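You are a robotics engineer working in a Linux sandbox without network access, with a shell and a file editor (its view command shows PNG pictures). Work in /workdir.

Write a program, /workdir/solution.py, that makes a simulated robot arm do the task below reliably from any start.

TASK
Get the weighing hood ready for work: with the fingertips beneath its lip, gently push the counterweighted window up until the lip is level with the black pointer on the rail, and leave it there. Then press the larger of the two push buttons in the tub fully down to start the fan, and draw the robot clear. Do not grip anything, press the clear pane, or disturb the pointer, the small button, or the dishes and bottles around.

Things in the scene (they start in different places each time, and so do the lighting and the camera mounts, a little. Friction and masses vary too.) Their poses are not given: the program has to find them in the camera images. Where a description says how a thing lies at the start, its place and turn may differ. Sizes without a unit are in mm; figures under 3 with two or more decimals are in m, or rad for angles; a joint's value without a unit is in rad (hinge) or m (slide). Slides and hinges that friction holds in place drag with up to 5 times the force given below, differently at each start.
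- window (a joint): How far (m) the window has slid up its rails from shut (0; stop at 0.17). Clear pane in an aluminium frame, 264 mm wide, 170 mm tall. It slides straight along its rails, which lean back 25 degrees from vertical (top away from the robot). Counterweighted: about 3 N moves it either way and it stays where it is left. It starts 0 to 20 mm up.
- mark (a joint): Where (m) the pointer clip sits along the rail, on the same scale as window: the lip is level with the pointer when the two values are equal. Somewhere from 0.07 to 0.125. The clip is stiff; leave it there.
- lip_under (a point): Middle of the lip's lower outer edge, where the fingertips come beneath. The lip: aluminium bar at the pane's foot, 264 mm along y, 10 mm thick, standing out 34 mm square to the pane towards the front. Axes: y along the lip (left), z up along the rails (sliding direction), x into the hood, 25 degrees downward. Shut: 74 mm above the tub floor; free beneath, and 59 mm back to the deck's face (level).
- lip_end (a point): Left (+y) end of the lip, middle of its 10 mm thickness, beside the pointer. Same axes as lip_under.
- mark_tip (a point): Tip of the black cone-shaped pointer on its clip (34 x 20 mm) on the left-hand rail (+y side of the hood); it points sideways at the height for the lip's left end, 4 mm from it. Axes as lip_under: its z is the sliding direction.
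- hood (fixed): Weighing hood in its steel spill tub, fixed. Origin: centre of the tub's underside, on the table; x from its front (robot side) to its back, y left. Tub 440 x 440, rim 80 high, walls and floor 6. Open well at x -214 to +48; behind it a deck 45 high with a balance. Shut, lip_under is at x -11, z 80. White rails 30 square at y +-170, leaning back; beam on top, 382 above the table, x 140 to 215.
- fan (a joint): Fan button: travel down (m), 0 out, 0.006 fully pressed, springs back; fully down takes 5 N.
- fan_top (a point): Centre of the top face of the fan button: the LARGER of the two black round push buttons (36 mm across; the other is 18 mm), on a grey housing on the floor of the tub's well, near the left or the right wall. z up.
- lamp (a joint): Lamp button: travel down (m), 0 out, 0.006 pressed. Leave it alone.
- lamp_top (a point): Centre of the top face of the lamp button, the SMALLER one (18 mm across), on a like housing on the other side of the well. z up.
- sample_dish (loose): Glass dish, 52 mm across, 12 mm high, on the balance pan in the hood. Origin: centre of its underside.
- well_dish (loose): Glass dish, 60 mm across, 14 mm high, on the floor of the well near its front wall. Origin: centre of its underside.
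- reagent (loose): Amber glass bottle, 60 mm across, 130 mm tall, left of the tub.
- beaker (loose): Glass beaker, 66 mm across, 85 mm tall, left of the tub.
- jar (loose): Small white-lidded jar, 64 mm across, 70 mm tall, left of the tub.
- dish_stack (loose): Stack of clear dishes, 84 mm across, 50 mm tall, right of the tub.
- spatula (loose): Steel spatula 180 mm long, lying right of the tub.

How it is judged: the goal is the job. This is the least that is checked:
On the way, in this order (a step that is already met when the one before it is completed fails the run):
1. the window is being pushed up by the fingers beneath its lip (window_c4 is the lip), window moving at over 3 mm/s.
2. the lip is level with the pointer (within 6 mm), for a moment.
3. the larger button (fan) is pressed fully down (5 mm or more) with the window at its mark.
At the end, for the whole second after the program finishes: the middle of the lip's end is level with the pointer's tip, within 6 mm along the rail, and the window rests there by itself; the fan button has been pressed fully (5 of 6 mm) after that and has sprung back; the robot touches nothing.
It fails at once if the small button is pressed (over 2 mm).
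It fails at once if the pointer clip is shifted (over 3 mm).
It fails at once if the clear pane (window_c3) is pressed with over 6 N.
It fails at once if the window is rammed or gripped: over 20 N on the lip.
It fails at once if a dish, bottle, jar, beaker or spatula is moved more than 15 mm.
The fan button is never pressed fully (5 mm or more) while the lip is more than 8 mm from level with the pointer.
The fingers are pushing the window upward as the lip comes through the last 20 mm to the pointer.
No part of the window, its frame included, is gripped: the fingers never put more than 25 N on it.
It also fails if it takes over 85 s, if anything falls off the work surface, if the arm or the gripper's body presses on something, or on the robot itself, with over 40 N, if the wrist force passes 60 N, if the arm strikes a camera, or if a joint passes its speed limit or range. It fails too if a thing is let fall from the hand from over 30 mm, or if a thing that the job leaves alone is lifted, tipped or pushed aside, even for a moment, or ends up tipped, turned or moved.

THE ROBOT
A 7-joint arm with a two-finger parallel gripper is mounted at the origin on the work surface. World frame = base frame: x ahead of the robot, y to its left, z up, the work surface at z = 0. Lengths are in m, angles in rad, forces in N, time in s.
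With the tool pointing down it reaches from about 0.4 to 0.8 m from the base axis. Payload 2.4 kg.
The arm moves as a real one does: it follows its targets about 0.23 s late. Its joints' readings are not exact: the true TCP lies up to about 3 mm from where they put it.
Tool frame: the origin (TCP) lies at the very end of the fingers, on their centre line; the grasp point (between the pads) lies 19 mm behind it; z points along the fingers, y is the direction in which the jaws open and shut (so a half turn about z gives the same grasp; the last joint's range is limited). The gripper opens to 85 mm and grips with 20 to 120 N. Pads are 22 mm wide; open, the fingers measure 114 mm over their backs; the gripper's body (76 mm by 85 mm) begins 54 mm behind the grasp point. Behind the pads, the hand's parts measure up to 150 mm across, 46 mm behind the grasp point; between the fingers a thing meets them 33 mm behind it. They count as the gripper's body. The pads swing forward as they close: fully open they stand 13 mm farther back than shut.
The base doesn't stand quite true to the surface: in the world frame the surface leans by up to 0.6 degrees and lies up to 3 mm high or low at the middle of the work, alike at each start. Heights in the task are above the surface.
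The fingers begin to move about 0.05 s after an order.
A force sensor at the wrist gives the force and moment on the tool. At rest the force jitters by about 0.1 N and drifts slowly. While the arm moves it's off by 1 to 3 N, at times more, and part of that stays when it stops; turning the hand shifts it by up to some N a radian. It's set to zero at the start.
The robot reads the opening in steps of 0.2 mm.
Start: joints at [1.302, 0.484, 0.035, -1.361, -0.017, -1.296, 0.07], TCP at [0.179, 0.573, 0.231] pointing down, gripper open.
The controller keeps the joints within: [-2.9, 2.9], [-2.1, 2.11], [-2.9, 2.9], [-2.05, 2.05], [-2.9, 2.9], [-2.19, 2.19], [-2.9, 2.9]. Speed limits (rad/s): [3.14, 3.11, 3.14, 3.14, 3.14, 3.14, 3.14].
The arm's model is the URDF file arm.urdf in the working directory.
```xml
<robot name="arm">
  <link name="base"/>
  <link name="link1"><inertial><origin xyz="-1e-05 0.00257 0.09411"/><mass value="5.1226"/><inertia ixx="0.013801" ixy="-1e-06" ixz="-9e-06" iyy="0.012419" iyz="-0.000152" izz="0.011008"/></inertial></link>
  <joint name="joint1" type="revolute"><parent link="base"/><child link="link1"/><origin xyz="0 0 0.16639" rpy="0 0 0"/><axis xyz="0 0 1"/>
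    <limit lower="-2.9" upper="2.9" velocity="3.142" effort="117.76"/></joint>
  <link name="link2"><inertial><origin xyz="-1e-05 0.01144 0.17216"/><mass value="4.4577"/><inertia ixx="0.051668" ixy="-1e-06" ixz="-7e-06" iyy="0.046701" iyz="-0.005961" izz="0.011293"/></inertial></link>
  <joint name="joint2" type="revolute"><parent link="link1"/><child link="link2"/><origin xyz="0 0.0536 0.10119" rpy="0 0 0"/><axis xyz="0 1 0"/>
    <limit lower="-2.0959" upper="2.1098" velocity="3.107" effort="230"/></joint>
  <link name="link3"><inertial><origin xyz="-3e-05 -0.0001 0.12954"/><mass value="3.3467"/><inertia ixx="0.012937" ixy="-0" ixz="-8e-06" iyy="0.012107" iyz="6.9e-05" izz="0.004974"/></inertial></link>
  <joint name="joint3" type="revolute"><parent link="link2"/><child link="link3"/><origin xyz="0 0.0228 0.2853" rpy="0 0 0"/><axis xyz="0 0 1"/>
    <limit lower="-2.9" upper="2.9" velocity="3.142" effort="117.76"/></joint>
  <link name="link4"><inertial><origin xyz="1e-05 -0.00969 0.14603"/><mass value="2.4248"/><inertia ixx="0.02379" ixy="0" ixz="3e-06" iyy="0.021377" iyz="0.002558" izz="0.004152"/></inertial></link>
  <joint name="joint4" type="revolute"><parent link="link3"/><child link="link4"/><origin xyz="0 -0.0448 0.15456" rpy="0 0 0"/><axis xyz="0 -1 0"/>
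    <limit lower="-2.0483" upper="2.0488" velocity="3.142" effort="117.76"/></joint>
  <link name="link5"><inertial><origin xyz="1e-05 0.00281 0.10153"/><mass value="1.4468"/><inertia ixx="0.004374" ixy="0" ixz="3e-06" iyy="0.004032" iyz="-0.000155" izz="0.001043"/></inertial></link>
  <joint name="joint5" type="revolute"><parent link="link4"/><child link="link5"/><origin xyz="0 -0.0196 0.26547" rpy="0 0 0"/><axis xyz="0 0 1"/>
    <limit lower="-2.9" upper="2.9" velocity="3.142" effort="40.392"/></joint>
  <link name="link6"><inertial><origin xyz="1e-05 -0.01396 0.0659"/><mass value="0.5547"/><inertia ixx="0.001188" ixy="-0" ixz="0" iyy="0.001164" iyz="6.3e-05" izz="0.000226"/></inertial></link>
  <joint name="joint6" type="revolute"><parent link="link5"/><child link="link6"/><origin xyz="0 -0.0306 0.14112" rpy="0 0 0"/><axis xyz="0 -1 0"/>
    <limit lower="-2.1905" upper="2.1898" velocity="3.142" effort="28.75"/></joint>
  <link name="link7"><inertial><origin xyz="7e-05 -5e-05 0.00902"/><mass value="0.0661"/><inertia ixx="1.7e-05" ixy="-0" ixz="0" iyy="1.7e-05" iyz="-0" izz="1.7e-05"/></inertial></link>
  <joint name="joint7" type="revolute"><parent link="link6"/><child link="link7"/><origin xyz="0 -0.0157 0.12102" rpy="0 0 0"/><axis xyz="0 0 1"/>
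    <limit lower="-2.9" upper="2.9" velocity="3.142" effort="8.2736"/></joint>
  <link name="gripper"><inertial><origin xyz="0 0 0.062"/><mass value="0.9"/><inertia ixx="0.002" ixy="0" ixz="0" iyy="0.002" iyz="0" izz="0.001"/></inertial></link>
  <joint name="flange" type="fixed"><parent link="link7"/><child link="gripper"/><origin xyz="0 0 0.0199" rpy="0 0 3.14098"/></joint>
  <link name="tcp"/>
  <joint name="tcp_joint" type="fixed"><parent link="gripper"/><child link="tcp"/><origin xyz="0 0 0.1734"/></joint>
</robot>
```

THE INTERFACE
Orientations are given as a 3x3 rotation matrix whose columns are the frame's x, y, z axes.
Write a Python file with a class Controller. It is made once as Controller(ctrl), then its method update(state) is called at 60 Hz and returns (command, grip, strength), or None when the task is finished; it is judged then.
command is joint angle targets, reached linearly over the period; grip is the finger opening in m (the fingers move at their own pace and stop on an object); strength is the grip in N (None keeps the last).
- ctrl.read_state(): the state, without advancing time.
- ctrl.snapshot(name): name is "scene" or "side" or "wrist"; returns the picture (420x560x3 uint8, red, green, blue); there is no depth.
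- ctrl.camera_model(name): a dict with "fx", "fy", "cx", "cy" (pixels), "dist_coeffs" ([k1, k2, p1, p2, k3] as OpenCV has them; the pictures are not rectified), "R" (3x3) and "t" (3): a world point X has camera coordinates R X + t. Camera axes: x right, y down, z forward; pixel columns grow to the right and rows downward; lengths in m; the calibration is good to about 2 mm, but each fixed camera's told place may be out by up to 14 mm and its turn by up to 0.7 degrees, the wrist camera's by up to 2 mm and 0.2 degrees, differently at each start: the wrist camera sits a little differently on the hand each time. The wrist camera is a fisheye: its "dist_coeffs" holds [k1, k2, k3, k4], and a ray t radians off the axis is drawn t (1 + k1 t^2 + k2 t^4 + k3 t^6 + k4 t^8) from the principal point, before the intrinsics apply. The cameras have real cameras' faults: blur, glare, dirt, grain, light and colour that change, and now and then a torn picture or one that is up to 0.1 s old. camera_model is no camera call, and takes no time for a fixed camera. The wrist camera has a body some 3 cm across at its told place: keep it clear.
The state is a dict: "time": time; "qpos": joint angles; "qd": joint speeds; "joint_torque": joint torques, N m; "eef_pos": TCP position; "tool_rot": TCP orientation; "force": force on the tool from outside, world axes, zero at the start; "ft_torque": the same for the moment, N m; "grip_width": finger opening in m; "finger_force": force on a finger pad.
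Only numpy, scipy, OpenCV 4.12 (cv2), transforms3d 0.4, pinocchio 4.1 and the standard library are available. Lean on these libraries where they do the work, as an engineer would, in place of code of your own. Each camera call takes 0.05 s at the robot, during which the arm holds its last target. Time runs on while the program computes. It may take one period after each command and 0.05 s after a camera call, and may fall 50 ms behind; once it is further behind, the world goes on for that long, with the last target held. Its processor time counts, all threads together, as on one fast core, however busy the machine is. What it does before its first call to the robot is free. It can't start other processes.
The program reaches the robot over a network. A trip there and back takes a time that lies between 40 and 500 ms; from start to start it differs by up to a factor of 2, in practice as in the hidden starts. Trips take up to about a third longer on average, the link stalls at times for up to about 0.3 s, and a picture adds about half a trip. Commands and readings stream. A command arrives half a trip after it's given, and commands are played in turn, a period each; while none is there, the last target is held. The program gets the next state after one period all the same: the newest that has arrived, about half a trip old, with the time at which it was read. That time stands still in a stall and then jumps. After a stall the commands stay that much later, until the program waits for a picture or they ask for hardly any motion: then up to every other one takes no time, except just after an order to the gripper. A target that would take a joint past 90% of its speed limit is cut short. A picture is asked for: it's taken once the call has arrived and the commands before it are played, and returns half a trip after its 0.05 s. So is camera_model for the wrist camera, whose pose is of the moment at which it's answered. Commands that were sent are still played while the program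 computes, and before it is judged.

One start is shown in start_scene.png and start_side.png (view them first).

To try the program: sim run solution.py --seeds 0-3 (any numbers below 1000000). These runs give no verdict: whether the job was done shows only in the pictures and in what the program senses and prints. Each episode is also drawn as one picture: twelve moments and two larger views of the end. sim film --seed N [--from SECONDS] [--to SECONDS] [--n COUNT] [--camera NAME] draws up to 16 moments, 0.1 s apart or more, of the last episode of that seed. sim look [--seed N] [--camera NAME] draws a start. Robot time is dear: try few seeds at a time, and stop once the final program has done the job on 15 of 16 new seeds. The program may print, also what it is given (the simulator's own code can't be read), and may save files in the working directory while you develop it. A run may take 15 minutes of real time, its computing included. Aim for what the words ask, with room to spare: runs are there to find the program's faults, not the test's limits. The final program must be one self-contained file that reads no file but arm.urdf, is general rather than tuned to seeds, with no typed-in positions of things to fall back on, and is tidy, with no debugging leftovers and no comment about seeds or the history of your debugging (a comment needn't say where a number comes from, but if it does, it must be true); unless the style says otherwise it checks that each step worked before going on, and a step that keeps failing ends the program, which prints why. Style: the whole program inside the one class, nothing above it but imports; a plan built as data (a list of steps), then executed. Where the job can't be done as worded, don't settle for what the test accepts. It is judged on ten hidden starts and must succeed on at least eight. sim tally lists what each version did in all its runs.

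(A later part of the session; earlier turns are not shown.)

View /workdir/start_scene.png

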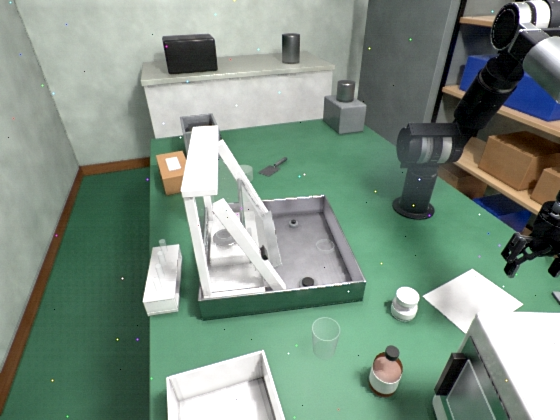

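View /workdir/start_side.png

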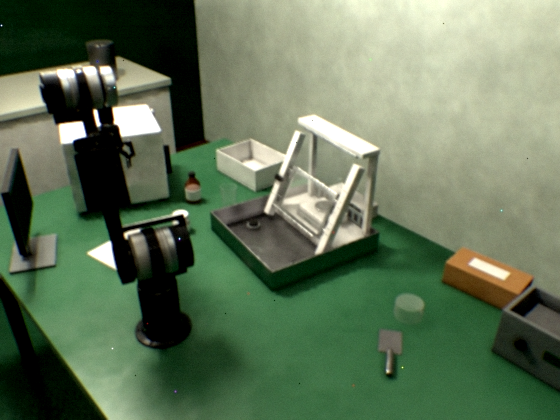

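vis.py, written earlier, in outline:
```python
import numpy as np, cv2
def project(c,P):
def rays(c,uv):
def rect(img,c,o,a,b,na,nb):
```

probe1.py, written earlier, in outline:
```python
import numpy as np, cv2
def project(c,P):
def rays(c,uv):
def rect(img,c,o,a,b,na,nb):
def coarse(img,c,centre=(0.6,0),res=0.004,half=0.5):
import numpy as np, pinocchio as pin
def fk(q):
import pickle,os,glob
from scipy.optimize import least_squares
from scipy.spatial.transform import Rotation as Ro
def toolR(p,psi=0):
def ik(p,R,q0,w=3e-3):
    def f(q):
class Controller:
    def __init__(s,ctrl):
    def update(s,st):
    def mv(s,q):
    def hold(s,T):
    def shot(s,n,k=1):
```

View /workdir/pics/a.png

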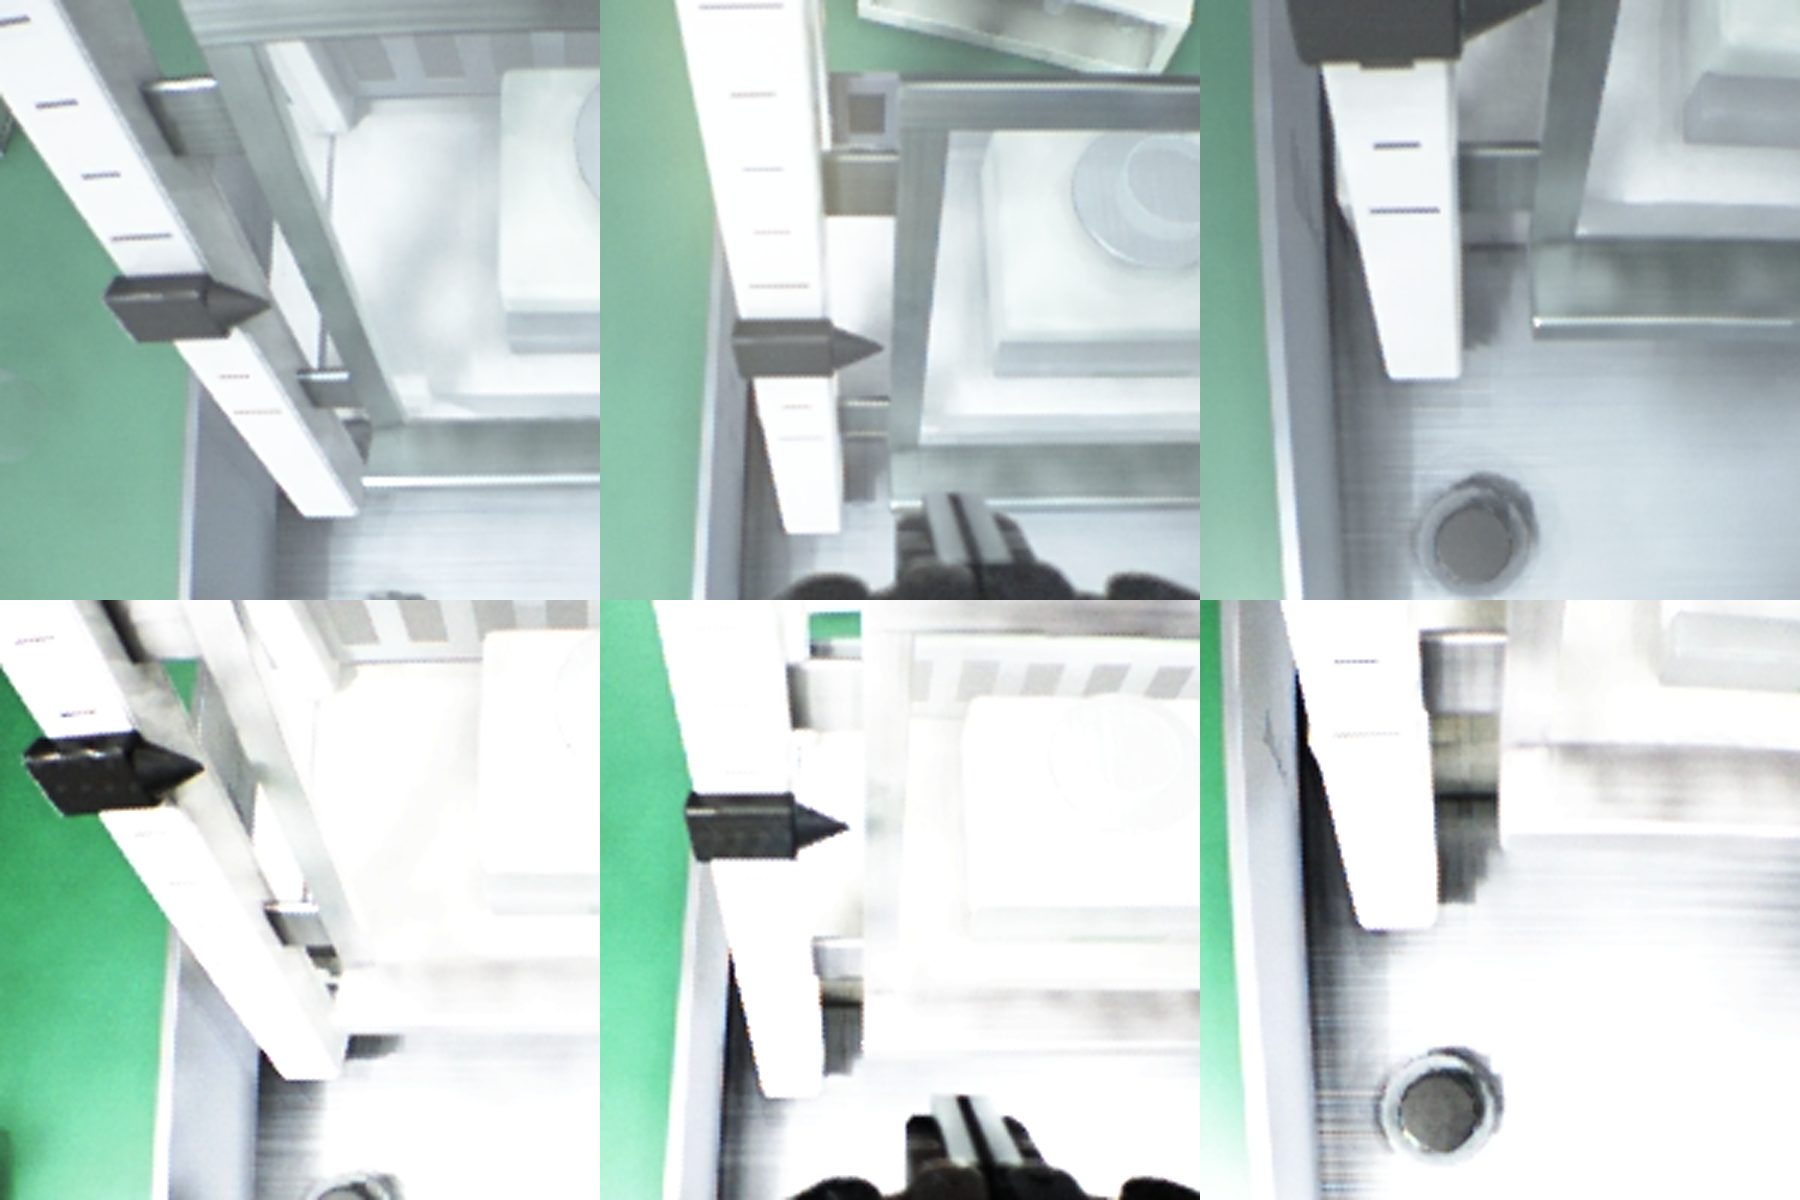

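```bash
cd /workdir && cat > geo.py <<'E'
from vis import *
import pickle
from scipy.optimize import least_squares
from scipy.spatial.transform import Rotation as Ro
from scipy.ndimage import map_coordinates
np.set_printoptions(precision=4,suppress=True,linewidth=160)
a=np.radians(25);RS=np.array([[np.cos(a),0,np.sin(a)],[0,1,0],[-np.sin(a),0,np.cos(a)]]);OS=np.array([-11,0,80.])
def load(k):
    d=pickle.load(open(f'data/s{k}.pkl','rb'));return d,[(np.mean(s['im'],0).astype(np.float32),s['c']) for s in d['shots'] if s['n']=='wrist']
def H(p): return Ro.from_euler('xyz',[p[3],p[4],p[5]]).as_matrix(),np.array(p[:3])
def W(p,P): R,t=H(p);return np.asarray(P,float)/1000@R.T+t
def S(P): return np.asarray(P,float)@RS.T+OS
def tri(obs):
    A=0;b=0
    for c,uv in obs:
        C,r=rays(c,[uv]);M=np.eye(3)-np.outer(r[0],r[0]);A=A+M;b=b+M@C
    X=np.linalg.solve(A,b);return X,[np.linalg.norm(project(c,X)-uv).round(1) for c,uv in obs]
E
cat > t4.py <<'E'
from geo import *
d,V=load(1)
off={1:(80,30),2:(190,70),3:(190,0)}
def z(i,x,y):return V[i][1],np.array(off[i])+(np.array([x,y])+.5)/3-.5
def r(i,x,y):return V[i][1],np.array([x,y],float)
pts=dict(tip=[z(1,270,303),z(2,284,347),r(0,213,135)],footL=[z(1,303,517),z(2,187,533),z(3,190,378)],footR=[z(1,358,516),z(2,239,533),z(3,261,377)],
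lipUp=[z(2,291,503),z(3,334,322)],inner=[z(1,405,421),z(2,321,443),z(3,380,236)],innertop=[z(1,264,43),z(2,349,131)],blockUR=[z(1,217,83),z(2,298,155)],blockLR=[z(1,248,152),z(2,296,215)],lowblockUR=[z(1,347,375),z(2,289,402),z(3,338,150)],lowblockLR=[z(1,362,405),z(2,288,436),z(3,335,210)],
top=[r(1,142,28),z(2,302,86),r(0,203,81)],clipUR=[z(1,207,290),z(2,232,336)],clipUL=[z(1,104,292),z(2,134,339)],clipLL=[z(1,139,342),z(2,142,377)],
but=[z(3,274,540),r(1,206,244),r(0,228,210),r(4,108,179)],lamp=[r(3,492,182),r(1,394,244),r(0,360,210),r(4,327,177)],
cL=[r(0,188,279),r(1,139,353)],cR=[r(3,544,291),r(2,539,388)],cL2=[r(4,51,293),r(1,139,353)])
p=[0.5819,0.0376,0,0,0,0.1571];R,t=H(p)
for k,o in pts.items():
    X,e=tri(o);h=(X-t)@R*1000;print(k,h.round(1),((h-OS)@RS).round(1),e)
E
python3 t4.py
```

```text
tip [ 24.4 126.3 167.8] [ -5.  126.3  94.6] [np.float64(0.5), np.float64(0.1), np.float64(0.2)]
footL [-27.7 173.5  40.1] [  1.8 173.5 -43.3] [np.float64(0.1), np.float64(0.4), np.float64(0.5)]
footR [-27.2 145.8  38.5] [  2.8 145.8 -44.4] [np.float64(0.2), np.float64(1.0), np.float64(1.0)]
lipUp [-19.9 121.7  97.2] [-15.3 121.7  11.9] [np.float64(0.3), np.float64(0.4)]
inner [  8.6 107.   87.5] [ 14.6 107.   15.1] [np.float64(0.2), np.float64(0.6), np.float64(1.1)]
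innertop [ 73.5 108.1 214.4] [ 19.8 108.1 157.5] [np.float64(1.0), np.float64(0.9)]
blockUR [ 67.6 122.9 209.8] [ 16.4 122.9 150.9] [np.float64(0.3), np.float64(0.3)]
blockLR [ 59.5 122.9 192.2] [ 16.4 122.9 131.5] [np.float64(0.1), np.float64(0.1)]
lowblockUR [ 20.7 122.8 113.6] [ 14.5 122.8  43.9] [np.float64(0.1), np.float64(0.3), np.float64(0.3)]
lowblockLR [ 11.2 122.3  98.6] [ 12.3 122.3  26.2] [np.float64(1.2), np.float64(1.3), np.float64(0.6)]
top [ 75.9 121.9 227.6] [ 16.4 121.9 170.5] [np.float64(1.6), np.float64(0.8), np.float64(1.0)]
clipUR [ 26.5 143.7 173.5] [ -5.5 143.7 100.5] [np.float64(0.5), np.float64(0.5)]
clipUL [ 24.6 175.4 177. ] [ -8.7 175.4 103. ] [np.float64(1.3), np.float64(1.2)]
clipLL [ 16.6 176.1 159. ] [ -8.3 176.1  83.3] [np.float64(0.1), np.float64(0.1)]
but [-92.9 138.9  22.4] [-49.9 138.9 -86.8] [np.float64(0.3), np.float64(0.3), np.float64(0.7), np.float64(1.5)]
lamp [ -92.7 -162.3   23.5] [ -50.2 -162.3  -85.7] [np.float64(0.8), np.float64(0.3), np.float64(0.8), np.float64(2.4)]
cL [-231.7  204.7   82.3] [-201.   204.7  -91.2] [np.float64(0.3), np.float64(0.5)]
cR [-216.1 -190.   107.2] [-197.4 -190.   -62.1] [np.float64(2.4), np.float64(2.6)]
cL2 [-231.6  203.8   84.6] [-201.9  203.8  -89. ] [np.float64(1.2), np.float64(1.3)]
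```

```bash
cd /workdir && cat > t5.py <<'E'
from geo import *
import sys
def edges(g):
    E=[];w=g['w']
    for s in(1,-1):
        E.append(('rim',[-215,s*220,80],[215,s*220,80]))
        for y in (g['ri'],g['ro']):E.append(('rail',S([g['rn'],s*y,g['ru']]),S([g['rn'],s*y,300])))
        E.append(('foot',S([g['rn'],s*157,g['ru']]),S([g['rn'],s*183,g['ru']])))
        E.append(('fo',S([g['fn'],s*132,w+12]),S([g['fn'],s*132,w+165])))
        E.append(('fi',S([g['fn'],s*g['fy'],w+18]),S([g['fn'],s*g['fy'],w+155])))
    E.append(('front',[-220,-215,80],[-220,215,80]))
    E.append(('lip',S([0,-130,w]),S([0,130,w])))
    E.append(('lipback',S([g['fn'],-115,w+g['lb']]),S([g['fn'],115,w+g['lb']])))
    E.append(('top',S([g['tn'],-130,w+g['tu']]),S([g['tn'],130,w+g['tu']])))
    return E
def pts(g):
    P=[];Q=[];N=[]
    for n,a,b in edges(g):
        a=np.array(a,float);b=np.array(b,float);k=4 if n=='foot' else 30
        t=np.linspace(0,1,k)[:,None];P.append(a+(b-a)*t);Q.append(a+(b-a)*t+(b-a)/np.linalg.norm(b-a));N+=[n]*k
    p=[g[k] for k in 'x y z rx ry yaw'.split()]
    return W(p,np.vstack(P)),W(p,np.vstack(Q)),np.array(N)
hand=np.array([[135,420],[135,315],[255,252],[280,252],[285,226],[335,226],[340,252],[385,252],[532,315],[545,420]])
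def fit(V,g,free,ranges=(8,5,3,2,2)):
  for rg in ranges:
    P,Q,N=pts(g);obs=[]
    for im,c in V:
        uv=project(c,P);t=project(c,Q)-uv;t/=np.linalg.norm(t,axis=1)[:,None]+1e-9;n=np.c_[-t[:,1],t[:,0]]
        ok=(uv[:,0]>10)&(uv[:,0]<550)&(uv[:,1]>10)&(uv[:,1]<410)&np.array([cv2.pointPolygonTest(hand,tuple(u),False)<0 for u in uv])
        s=np.arange(-rg-1,rg+1.01,.25)
        G=(uv[:,None,None]+s[None,:,None,None]*n[:,None,None]+np.arange(-2,3)[None,None,:,None]*t[:,None,None])
        pr=np.stack([map_coordinates(im[...,k],[G[...,1],G[...,0]],order=1).mean(2) for k in range(3)],-1)
        gr=np.linalg.norm(pr[:,8:]-pr[:,:-8],axis=2);j=gr.argmax(1);ok&=(gr.max(1)>12)&(j>0)&(j<gr.shape[1]-1)
        obs.append((c,ok,uv+s[4:-4][j][:,None]*n,n))
    def f(x):
        h=dict(g);h.update(zip(free,x));P=pts(h)[0]
        return np.concatenate([((project(c,P[ok])-m[ok])*n[ok]).sum(1) for c,ok,m,n in obs])
    r=least_squares(f,[g[k] for k in free],loss='cauchy',f_scale=rg/5,x_scale='jac');g.update(zip(free,r.x))
  NN=np.concatenate([N[o[1]] for o in obs])
  print({k:round(float(v),4) for k,v in g.items()});print({n:(int((NN==n).sum()),round(float(np.median(abs(r.fun[NN==n]))),2)) for n in set(NN)})
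  return obs
def draw(V,g,obs,fn):
    o=[]
    for (im,c),ob in zip(V,obs):
        I=cv2.resize(im[...,::-1].astype(np.uint8),None,fx=2,fy=2,interpolation=cv2.INTER_CUBIC)
        for u in project(c,pts(g)[0]):cv2.circle(I,tuple((u*2+.5).round().astype(int)),1,(0,0,255),-1)
        o.append(I[:620,160:960])
    cv2.imwrite(fn,np.vstack([np.hstack(o[:2]),np.hstack(o[2:4])]))
if __name__=='__main__':
  for k,p,w in((1,[.571,.026,0,0,0,.157],4),(0,[.5158,.0465,0,0,0,-.2094],10)):
    d,V=load(k);g=dict(zip('x y z rx ry yaw'.split(),p));g.update(w=w,rn=12,ri=155,ro=185,ru=-38,fn=27,fy=118,lb=12,tn=36,tu=170)
    fit(V,g,['x','y','yaw','w'],(12,8,6))
    obs=fit(V,g,list(g),(5,3,2,2));draw(V,g,obs,f'pics/f{k}.png')
E
python3 t5.py
```

View /workdir/pics/f1.png

```text
{'x': 0.5768, 'y': 0.0264, 'z': 0.0, 'rx': 0.0, 'ry': 0.0, 'yaw': 0.1737, 'w': 1.8968, 'rn': 12.0, 'ri': 155.0, 'ro': 185.0, 'ru': -38.0, 'fn': 27.0, 'fy': 118.0, 'lb': 12.0, 'tn': 36.0, 'tu': 170.0}
{np.str_('top'): (88, 1.59), np.str_('rim'): (179, 2.51), np.str_('front'): (23, 1.11), np.str_('fi'): (223, 1.37), np.str_('fo'): (167, 1.91), np.str_('rail'): (313, 0.9), np.str_('lip'): (135, 2.56), np.str_('foot'): (40, 1.41), np.str_('lipback'): (147, 0.9)}
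{'x': 0.5748, 'y': 0.0274, 'z': -0.0039, 'rx': 0.0047, 'ry': -0.0047, 'yaw': 0.17, 'w': 12.0054, 'rn': 14.7543, 'ri': 155.298, 'ro': 185.5077, 'ru': -42.2872, 'fn': 23.8784, 'fy': 117.8247, 'lb': 10.6945, 'tn': 22.623, 'tu': 168.3324}
{np.str_('top'): (72, 0.22), np.str_('rim'): (109, 0.47), np.str_('front'): (16, 0.27), np.str_('fi'): (210, 0.26), np.str_('fo'): (175, 0.25), np.str_('rail'): (301, 0.27), np.str_('lip'): (117, 0.52), np.str_('foot'): (36, 0.26), np.str_('lipback'): (142, 0.68)}
{'x': 0.5249, 'y': 0.0457, 'z': 0.0, 'rx': 0.0, 'ry': 0.0, 'yaw': -0.2115, 'w': 0.8834, 'rn': 12.0, 'ri': 155.0, 'ro': 185.0, 'ru': -38.0, 'fn': 27.0, 'fy': 118.0, 'lb': 12.0, 'tn': 36.0, 'tu': 170.0}
{np.str_('top'): (43, 0.52), np.str_('rim'): (163, 1.39), np.str_('front'): (29, 1.83), np.str_('fi'): (129, 1.12), np.str_('fo'): (117, 1.42), np.str_('rail'): (224, 1.74), np.str_('lip'): (26, 3.78), np.str_('foot'): (30, 1.06), np.str_('lipback'): (22, 5.77)}
{'x': 0.5297, 'y': 0.0453, 'z': 0.0007, 'rx': 0.0128, 'ry': -0.0014, 'yaw': -0.2006, 'w': 4.6096, 'rn': 13.4766, 'ri': 154.1625, 'ro': 187.2611, 'ru': -48.9876, 'fn': 21.7891, 'fy': 118.9402, 'lb': 2.6528, 'tn': 14.5912, 'tu': 169.32}
{np.str_('top'): (49, 0.28), np.str_('rim'): (128, 0.31), np.str_('front'): (22, 0.23), np.str_('fi'): (118, 0.24), np.str_('fo'): (134, 0.28), np.str_('rail'): (174, 0.25), np.str_('lip'): (47, 0.46), np.str_('foot'): (27, 0.27), np.str_('lipback'): (5, 0.11)}
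```

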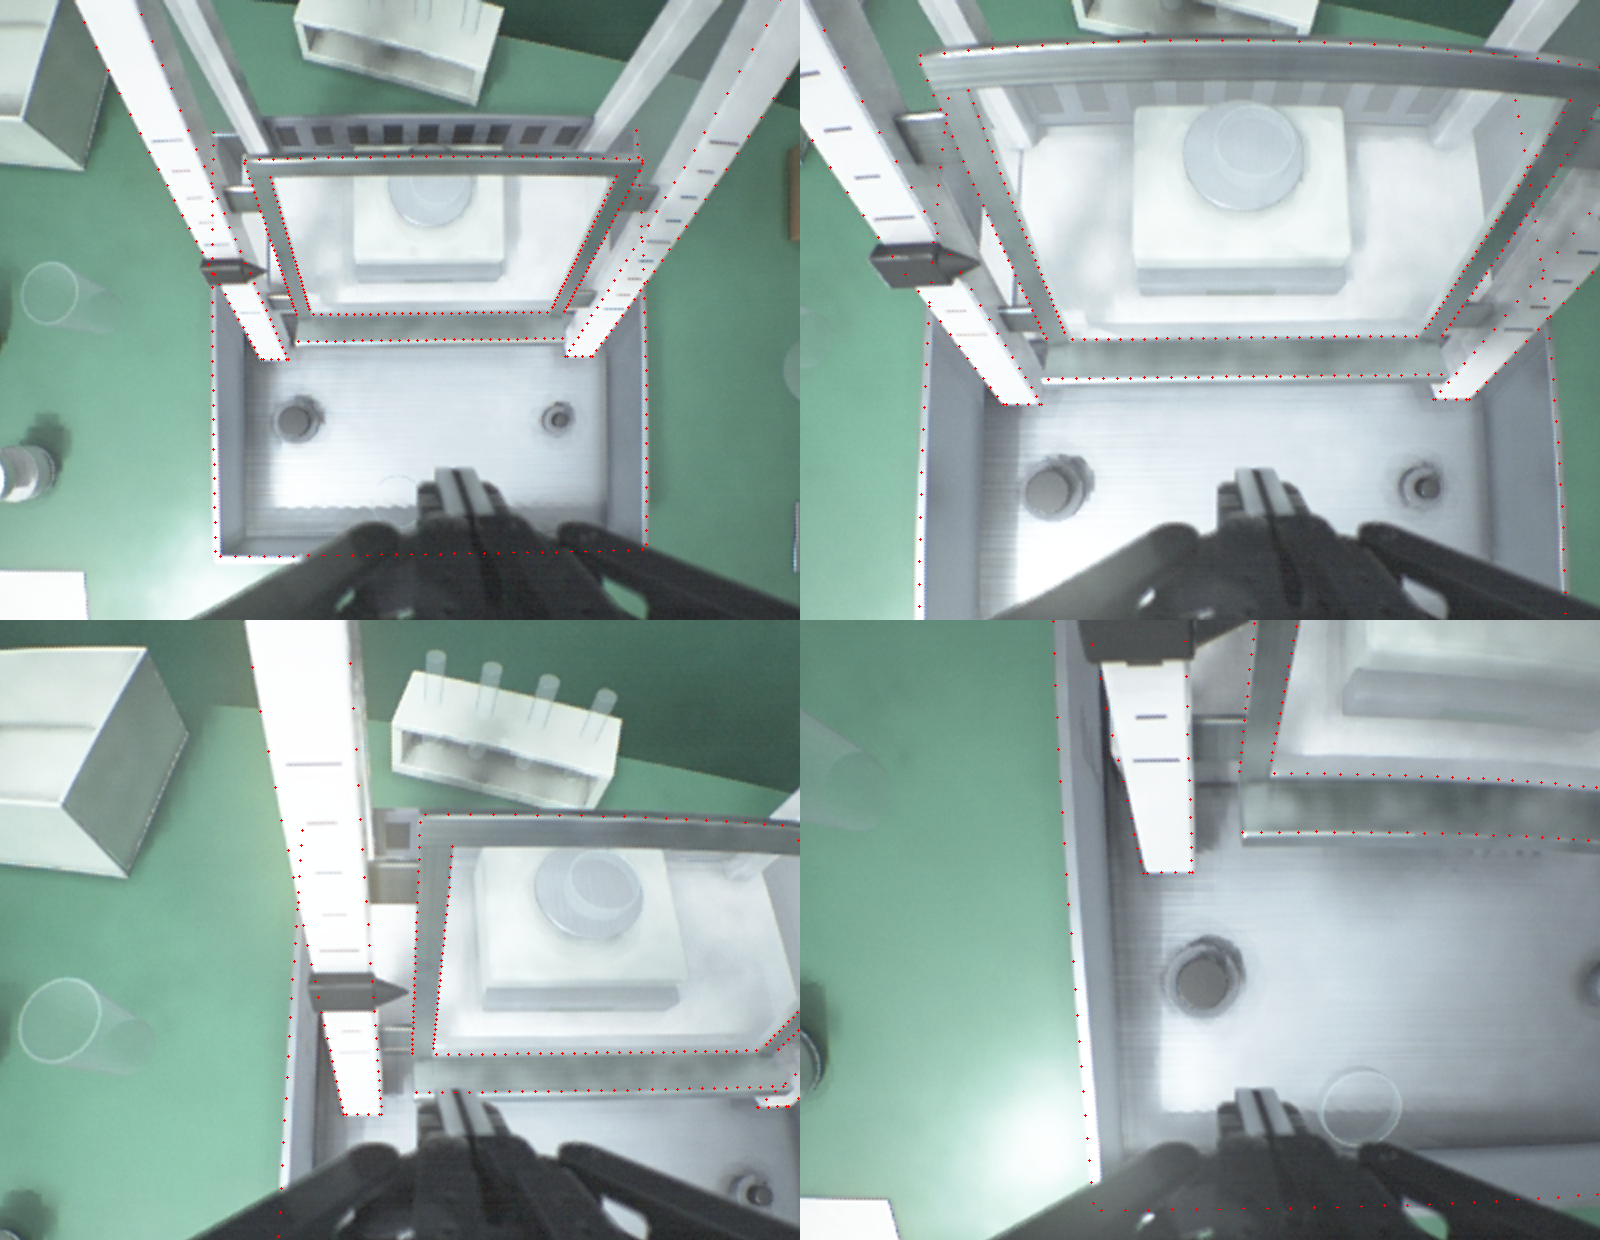

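```bash
cd /workdir && cat > t6.py <<'E'
from probe1 import *
lim=np.array([2.9,2.1,2.9,2.05,2.9,2.19,2.9])-0.04
def ik(p,R,q0,w=1e-3):
    def f(q):
        T=fk(q);return np.r_[T.translation-p,0.3*pin.log3(R.T@T.rotation),w*(q-q0)]
    r=least_squares(f,np.clip(q0,-lim+1e-3,lim-1e-3),bounds=(-lim,lim));return r.x,np.linalg.norm(r.fun[:6])
for b in [(.53,.045,-.2),(.575,.027,.17),(.50,0,0),(.52,-.1,-.24),(.6,.1,-.17),(.52,.05,0)]:
    H=pin.SE3(Ro.from_euler('z',b[2]).as_matrix(),np.array([b[0],b[1],0]))
    print(b)
    for psi in(-20,-10,0,10,20,30):
      for ref in ([1.0,.9,-1.1,-1.9,1.2,-.6,-1],):
        for p in range(35,80,3):
            R=toolR(p,psi);R0=toolR(p,0);t=np.array([-.011,0,.08])+.014*R0[:,2]-.020*R0[:,0]
            q,e=ik(H*t,H.rotation@R,np.array(ref))
            if e<3e-4:fk(q);print('  ',psi,p,q,D.oMi[4].translation);break
E
python3 t6.py
```

```text
(0.53, 0.045, -0.2)
   -20 35 [ 1.4627  1.5675 -1.2582 -1.9906  1.4849 -0.2907  0.0096] [-0.0148  0.4439  0.3116]
   -10 50 [ 1.2653  1.1644 -1.1931 -2.01    1.5708 -0.375  -0.5353] [0.0595 0.3876 0.4797]
   0 59 [ 1.0511  0.8948 -1.0738 -2.0015  1.481  -0.4617 -0.7469] [0.1104 0.3038 0.5735]
   10 62 [ 0.8763  0.8315 -1.0517 -2.01    1.6146 -0.6627 -1.0315] [0.1496 0.2643 0.5927]
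   20 65 [ 0.6518  0.7642 -0.9462 -1.9971  1.6045 -0.8322 -1.1811] [0.1907 0.2086 0.6103]
   30 62 [ 0.5613  0.9533 -1.0665 -2.01    1.8337 -1.2275 -1.421 ] [0.2552 0.2252 0.5542]
(0.575, 0.027, 0.17)
   -20 50 [ 1.1014  1.1767 -1.2141 -1.996   1.9962 -0.4709 -1.3119] [0.1223 0.3753 0.4752]
   -10 53 [ 0.9274  0.9964 -1.1266 -1.9917  1.9228 -0.5868 -1.4887] [0.1626 0.3121 0.5405]
   0 53 [ 0.7374  0.9018 -1.0439 -1.9858  1.8892 -0.7552 -1.6417] [0.2014 0.2557 0.5708]
   10 47 [ 0.5409  0.9258 -0.9933 -2.01    2.0063 -1.0461 -1.8895] [0.2552 0.2139 0.562 ]
   20 38 [ 0.3132  0.9867 -0.8879 -2.0061  2.0722 -1.3504 -2.1318] [0.316  0.1529 0.5391]
   30 35 [ 0.1297  1.0081 -0.7691 -1.9125  1.9465 -1.49   -2.1987] [0.3467 0.0898 0.5286]
(0.5, 0, 0)
   -20 62 [ 1.2053  1.2141 -1.284  -2.01    1.3971 -0.5808 -0.6516] [0.0824 0.3937 0.4614]
   -10 65 [ 1.07    1.1635 -1.3328 -2.01    1.5546 -0.7884 -0.9495] [0.1279 0.3708 0.4818]
   0 68 [ 0.8409  0.804  -1.0602 -2.0002  1.3265 -0.6631 -1.0134] [0.1525 0.2522 0.6009]
   10 65 [ 0.7389  1.0392 -1.2643 -2.01    1.6926 -1.119  -1.3648] [0.2219 0.2873 0.5274]
   20 62 [ 0.531   0.9691 -1.1421 -2.01    1.7154 -1.2431 -1.5651] [0.2635 0.2218 0.5501]
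   30 56 [ 0.2873  0.9296 -0.9722 -2.01    1.73   -1.3709 -1.8002] [0.3023 0.1427 0.5603]
(0.52, -0.1, -0.24)
   -20 53 [ 1.0054  1.1792 -1.1927 -2.0099  1.5035 -0.3645 -0.6424] [0.1588 0.3619 0.474 ]
   -10 59 [ 0.8247  0.9351 -1.096  -2.0082  1.4639 -0.4278 -0.8824] [0.1831 0.2805 0.5608]
   0 62 [ 0.6435  0.8285 -1.0455 -1.9986  1.5064 -0.5899 -1.1056] [0.206  0.2219 0.5935]
   10 62 [ 0.4567  0.7944 -1.0013 -1.9966  1.5929 -0.7887 -1.3316] [0.2349 0.1736 0.6027]
   20 59 [ 0.2643  0.8158 -0.9526 -2.0024  1.6956 -1.019  -1.566 ] [0.2719 0.1258 0.5956]
   30 53 [ 0.0671  0.8821 -0.8849 -2.0023  1.7842 -1.2718 -1.8079] [0.3136 0.0692 0.5739]
(0.6, 0.1, -0.17)
   -20 35 [ 1.1016  0.9798 -0.7437 -1.8195  2.0019  0.3957 -1.0086] [0.1188 0.3303 0.5378]
   -10 35 [ 1.1301  0.982  -0.7596 -1.9339  1.2897  0.2689 -0.2837] [0.109  0.3341 0.5375]
   0 47 [ 1.1134  1.0623 -1.0979 -1.9153  1.93   -0.3885 -1.0068] [0.1108 0.352  0.5166]
   10 44 [ 1.0544  1.2026 -1.2272 -2.01    2.2968 -0.7939 -1.323 ] [0.1418 0.3739 0.4653]
   20 47 [ 0.8303  1.0247 -1.0722 -2.01    2.2239 -0.9273 -1.5306] [0.1992 0.2995 0.5296]
   30 47 [ 0.6088  0.9641 -0.937  -2.0007  2.1701 -1.108  -1.6887] [0.251  0.2358 0.548 ]
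(0.52, 0.05, 0)
   -20 53 [ 1.3209  1.203  -1.1975 -2.0086  1.4073 -0.3705 -0.4823] [0.0396 0.398  0.4647]
   -10 59 [ 1.1663  1.0244 -1.1743 -2.01    1.4985 -0.4998 -0.8134] [0.0851 0.349  0.5315]
   0 62 [ 0.9885  0.8895 -1.1146 -2.01    1.5483 -0.6299 -1.0561] [0.1266 0.2953 0.5759]
   10 62 [ 0.8584  0.9994 -1.2136 -2.01    1.7418 -0.9873 -1.2957] [0.1811 0.3025 0.5408]
   20 62 [ 0.5575  0.7623 -0.9168 -2.0053  1.613  -0.9421 -1.4516] [0.2099 0.1888 0.6103]
   30 56 [ 0.4292  0.9235 -0.973  -2.01    1.7988 -1.3019 -1.7124] [0.2775 0.1833 0.5624]
```

```bash
cd /workdir && cat > t7.py <<'E'
from geo import *
import sys
hand=np.array([[135,420],[135,315],[255,252],[280,252],[285,226],[335,226],[340,252],[385,252],[532,315],[545,420]])
def edges(g):
    # name,a,b,bright-side vector (or None)
    E=[];w=g['w'];m=g['m']+5;U=RS[:,2];Y=np.array([0,1,0.])
    for s in(1,-1):
        E.append(('rim',[-215,s*220,80],[0,s*220,80],-s*Y,20))
        E.append(('rail',S([g['rn'],s*g['ri'],g['ru']]),S([g['rn'],s*g['ri'],300]),s*Y,30))
        E.append(('rail',S([g['rn'],s*g['ro'],g['ru']]),S([g['rn'],s*g['ro'],300]),-s*Y,30))
        E.append(('foot',S([g['rn'],s*160,g['ru']]),S([g['rn'],s*180,g['ru']]),U,4))
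        E.append(('fo',S([g['fn'],s*132,w+12]),S([g['fn'],s*132,w+165]),None,15))
        for k in ('b1','b2','b3','b4'):E.append((k,S([g['bn'],s*137,w+g[k]]),S([g['bn'],s*149,w+g[k]]),None,3))
    E.append(('front',[-220,-215,80],[-220,215,80],np.array([1,0,0]),30))
    E.append(('lip',S([0,-130,w]),S([0,130,w]),None,30))
    E.append(('lipu',S([0,-130,w+10]),S([0,130,w+10]),None,30))
    E.append(('lipback',S([g['ln'],-115,w+g['lb']]),S([g['ln'],115,w+g['lb']]),None,30))
    E.append(('top',S([g['tn'],-130,w+g['tu']]),S([g['tn'],130,w+g['tu']]),None,30))
    E.append(('topi',S([g['tin'],-115,w+g['tiu']]),S([g['tin'],115,w+g['tiu']]),None,30))
    E.append(('cl',S([g['cn'],160,m-g['ch']]),S([g['cn'],180,m-g['ch']]),-U,8))
    E.append(('cu',S([g['cb'],160,m+g['ch']]),S([g['cb'],180,m+g['ch']]),U,8))
    return E
def pts(g):
    P=[];Q=[];N=[];B=[]
    for n,a,b,br,k in edges(g):
        a=np.array(a,float);b=np.array(b,float)
        t=np.linspace(0,1,k)[:,None];P.append(a+(b-a)*t);Q.append(a+(b-a)*t+(b-a)/np.linalg.norm(b-a));N+=[n]*k;B.append(P[-1]+(0 if br is None else br))
    p=[g[k] for k in 'x y z rx ry yaw'.split()]
    return W(p,np.vstack(P)),W(p,np.vstack(Q)),np.array(N),W(p,np.vstack(B))
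def observe(V,g,rg):
    P,Q,N,B=pts(g);obs=[]
    for im,c in V:
        uv=project(c,P);t=project(c,Q)-uv;t/=np.linalg.norm(t,axis=1)[:,None]+1e-9;n=np.c_[-t[:,1],t[:,0]]
        pol=np.sign(((project(c,B)-uv)*n).sum(1))
        ok=(uv[:,0]>10)&(uv[:,0]<550)&(uv[:,1]>6)&(uv[:,1]<410)&np.array([cv2.pointPolygonTest(hand,tuple(u),False)<0 for u in uv])
        s=np.arange(-rg-.75,rg+.76,.25)
        G=(uv[:,None,None]+s[None,:,None,None]*n[:,None,None]+np.arange(-2,3)[None,None,:,None]*t[:,None,None])
        pr=map_coordinates(im[...,0],[G[...,1],G[...,0]],order=1).mean(2)
        gr=pr[:,6:]-pr[:,:-6];gr=np.where(pol[:,None]==0,abs(gr),gr*pol[:,None]);j=gr.argmax(1);ok&=(gr.max(1)>8)&(j>0)&(j<gr.shape[1]-1)
        obs.append((c,ok,uv+s[3:-3][j][:,None]*n,n))
    return obs,N
def fit(V,g,free,ranges,only=None):
  for rg in ranges:
    obs,N=observe(V,g,rg)
    if only:obs=[(c,ok&np.isin(N,only),m,n) for c,ok,m,n in obs]
    def f(x):
        h=dict(g);h.update(zip(free,x));P=pts(h)[0]
        return np.concatenate([((project(c,P[ok])-m[ok])*n[ok]).sum(1) for c,ok,m,n in obs if ok.any()])
    r=least_squares(f,[g[k] for k in free],loss='cauchy',f_scale=rg/5,x_scale='jac');g.update(zip(free,r.x))
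  NN=np.concatenate([N[o[1]] for o in obs])
  print({k:round(float(g[k]),4 if abs(g[k])<1 else 1) for k in free});print({str(n):(int((NN==n).sum()),round(float(np.median(abs(r.fun[NN==n]))),2)) for n in sorted(set(NN))})
  return obs
def draw(V,g,fn):
    o=[]
    for (im,c) in V:
        I=cv2.resize(im[...,::-1].astype(np.uint8),None,fx=2,fy=2,interpolation=cv2.INTER_CUBIC)
        for u in project(c,pts(g)[0]):cv2.circle(I,tuple((u*2+.5).round().astype(int)),1,(0,0,255),-1)
        o.append(I[:620,160:960])
    cv2.imwrite(fn,np.vstack([np.hstack(o[:2]),np.hstack(o[2:4])]))
G0=dict(rn=16,ri=155,ro=185,ru=-42,fn=28,ln=29,lb=11,tn=30,tu=170,tin=32,tiu=157,bn=30,b1=26,b2=44,b3=131,b4=151,cn=7,cb=16,ch=10)
if __name__=='__main__':
  for k,p,w,m in((1,[.575,.027,0,0,0,.17],2,90),(0,[.529,.0455,0,0,0,-.2],5,115)):
    d,V=load(k);g=dict(zip('x y z rx ry yaw'.split(),p));g.update(G0,w=w,m=m)
    fit(V,g,'x y z rx ry yaw rn ri ro ru'.split(),(6,4,3,2),['rim','rail','front','foot'])
    fit(V,g,['w','m'],(5,3))
    fit(V,g,list(g),(3,2,2));draw(V,g,f'pics/f{k}.png')
    C,r=rays(V[0][1],[[0,0]])
    if k==1:
        X,e=tri([(V[1][1],(169.7,130.7)),(V[2][1],(284.3,185.3)),(V[0][1],(213,135))]);R,t=H([g[k] for k in 'x y z rx ry yaw'.split()]);print('tip',((X-t)@R*1000-OS)@RS)
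        for ob in ([(V[3][1],(281,179.7)),(V[1][1],(206,244)),(V[0][1],(228,210)),(V[4][1],(108,179))],[(V[3][1],(492,182)),(V[1][1],(394,244)),(V[0][1],(360,210)),(V[4][1],(327,177))]):print((tri(ob)[0]-t)@R*1000)
E
python3 t7.py
```

View /workdir/pics/f1.png

```text
{'x': 0.5701, 'y': 0.0271, 'z': 0.0001, 'rx': 0.0067, 'ry': -0.0044, 'yaw': 0.1698, 'rn': 20.4, 'ri': 155.3, 'ro': 185.3, 'ru': -43.2}
{'foot': (39, 0.31), 'front': (16, 0.49), 'rail': (299, 0.23), 'rim': (136, 0.54)}
{'w': 7.8, 'm': 93.5}
{'b1': (18, 2.34), 'b2': (21, 2.03), 'b3': (17, 0.93), 'b4': (14, 1.53), 'cl': (32, 0.31), 'cu': (24, 0.46), 'fo': (83, 0.75), 'foot': (40, 0.25), 'front': (16, 0.5), 'lip': (97, 1.53), 'lipback': (120, 0.68), 'lipu': (128, 0.91), 'rail': (310, 0.25), 'rim': (141, 0.5), 'top': (78, 0.45), 'topi': (90, 0.86)}
{'x': 0.5702, 'y': 0.027, 'z': 0.0001, 'rx': 0.0062, 'ry': -0.004, 'yaw': 0.1698, 'rn': 20.5, 'ri': 155.4, 'ro': 185.4, 'ru': -43.4, 'fn': 29.5, 'ln': 29.6, 'lb': 11.5, 'tn': 28.1, 'tu': 171.1, 'tin': 27.0, 'tiu': 158.8, 'bn': 25.2, 'b1': 26.9, 'b2': 47.4, 'b3': 132.9, 'b4': 152.4, 'cn': 7.0, 'cb': 10.6, 'ch': 11.9, 'w': 7.6, 'm': 95.6}
{'b1': (20, 0.18), 'b2': (20, 0.33), 'b3': (17, 0.16), 'b4': (10, 0.49), 'cl': (30, 0.17), 'cu': (24, 0.07), 'fo': (80, 0.25), 'foot': (39, 0.27), 'front': (16, 0.49), 'lip': (86, 0.69), 'lipback': (97, 0.24), 'lipu': (128, 0.81), 'rail': (298, 0.23), 'rim': (132, 0.42), 'top': (82, 0.16), 'topi': (90, 0.2)}
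tip [  9.7311 135.5144 100.0987]
[-77.6912 148.6376  21.7128]
[ -81.3375 -152.515    24.6868]
{'x': 0.5209, 'y': 0.0475, 'z': 0.0009, 'rx': 0.0102, 'ry': 0.0002, 'yaw': -0.2031, 'rn': 21.1, 'ri': 151.7, 'ro': 186.7, 'ru': -44.3}
{'foot': (25, 0.51), 'front': (18, 0.25), 'rail': (181, 0.28), 'rim': (114, 0.38)}
{'w': 5.4, 'm': 119.2}
{'b1': (15, 1.86), 'b2': (6, 1.98), 'b3': (2, 0.89), 'b4': (2, 0.75), 'cl': (8, 0.38), 'cu': (23, 0.35), 'fo': (67, 1.0), 'foot': (27, 0.75), 'front': (18, 0.25), 'lip': (8, 2.09), 'lipback': (2, 2.05), 'lipu': (35, 1.09), 'rail': (195, 0.25), 'rim': (118, 0.25), 'top': (52, 0.48)}
{'x': 0.5209, 'y': 0.0474, 'z': 0.0008, 'rx': 0.0106, 'ry': 0.0008, 'yaw': -0.2023, 'rn': 21.1, 'ri': 151.8, 'ro': 186.9, 'ru': -44.4, 'fn': 29.6, 'ln': -113.2, 'lb': 162.6, 'tn': 23.5, 'tu': 170.2, 'tin': 32.0, 'tiu': 157.0, 'bn': 39.7, 'b1': 17.2, 'b2': 36.0, 'b3': 125.1, 'b4': 146.9, 'cn': -0.5046, 'cb': 7.8, 'ch': 8.5, 'w': 7.0, 'm': 125.0}
{'b1': (11, 0.26), 'b2': (4, 0.08), 'b3': (2, 0.83), 'b4': (2, 1.06), 'cl': (17, 0.13), 'cu': (24, 0.14), 'fo': (68, 0.37), 'foot': (26, 0.28), 'front': (18, 0.36), 'lip': (5, 1.38), 'lipback': (2, 0.23), 'lipu': (35, 0.31), 'rail': (175, 0.23), 'rim': (113, 0.33), 'top': (50, 0.16)}
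```

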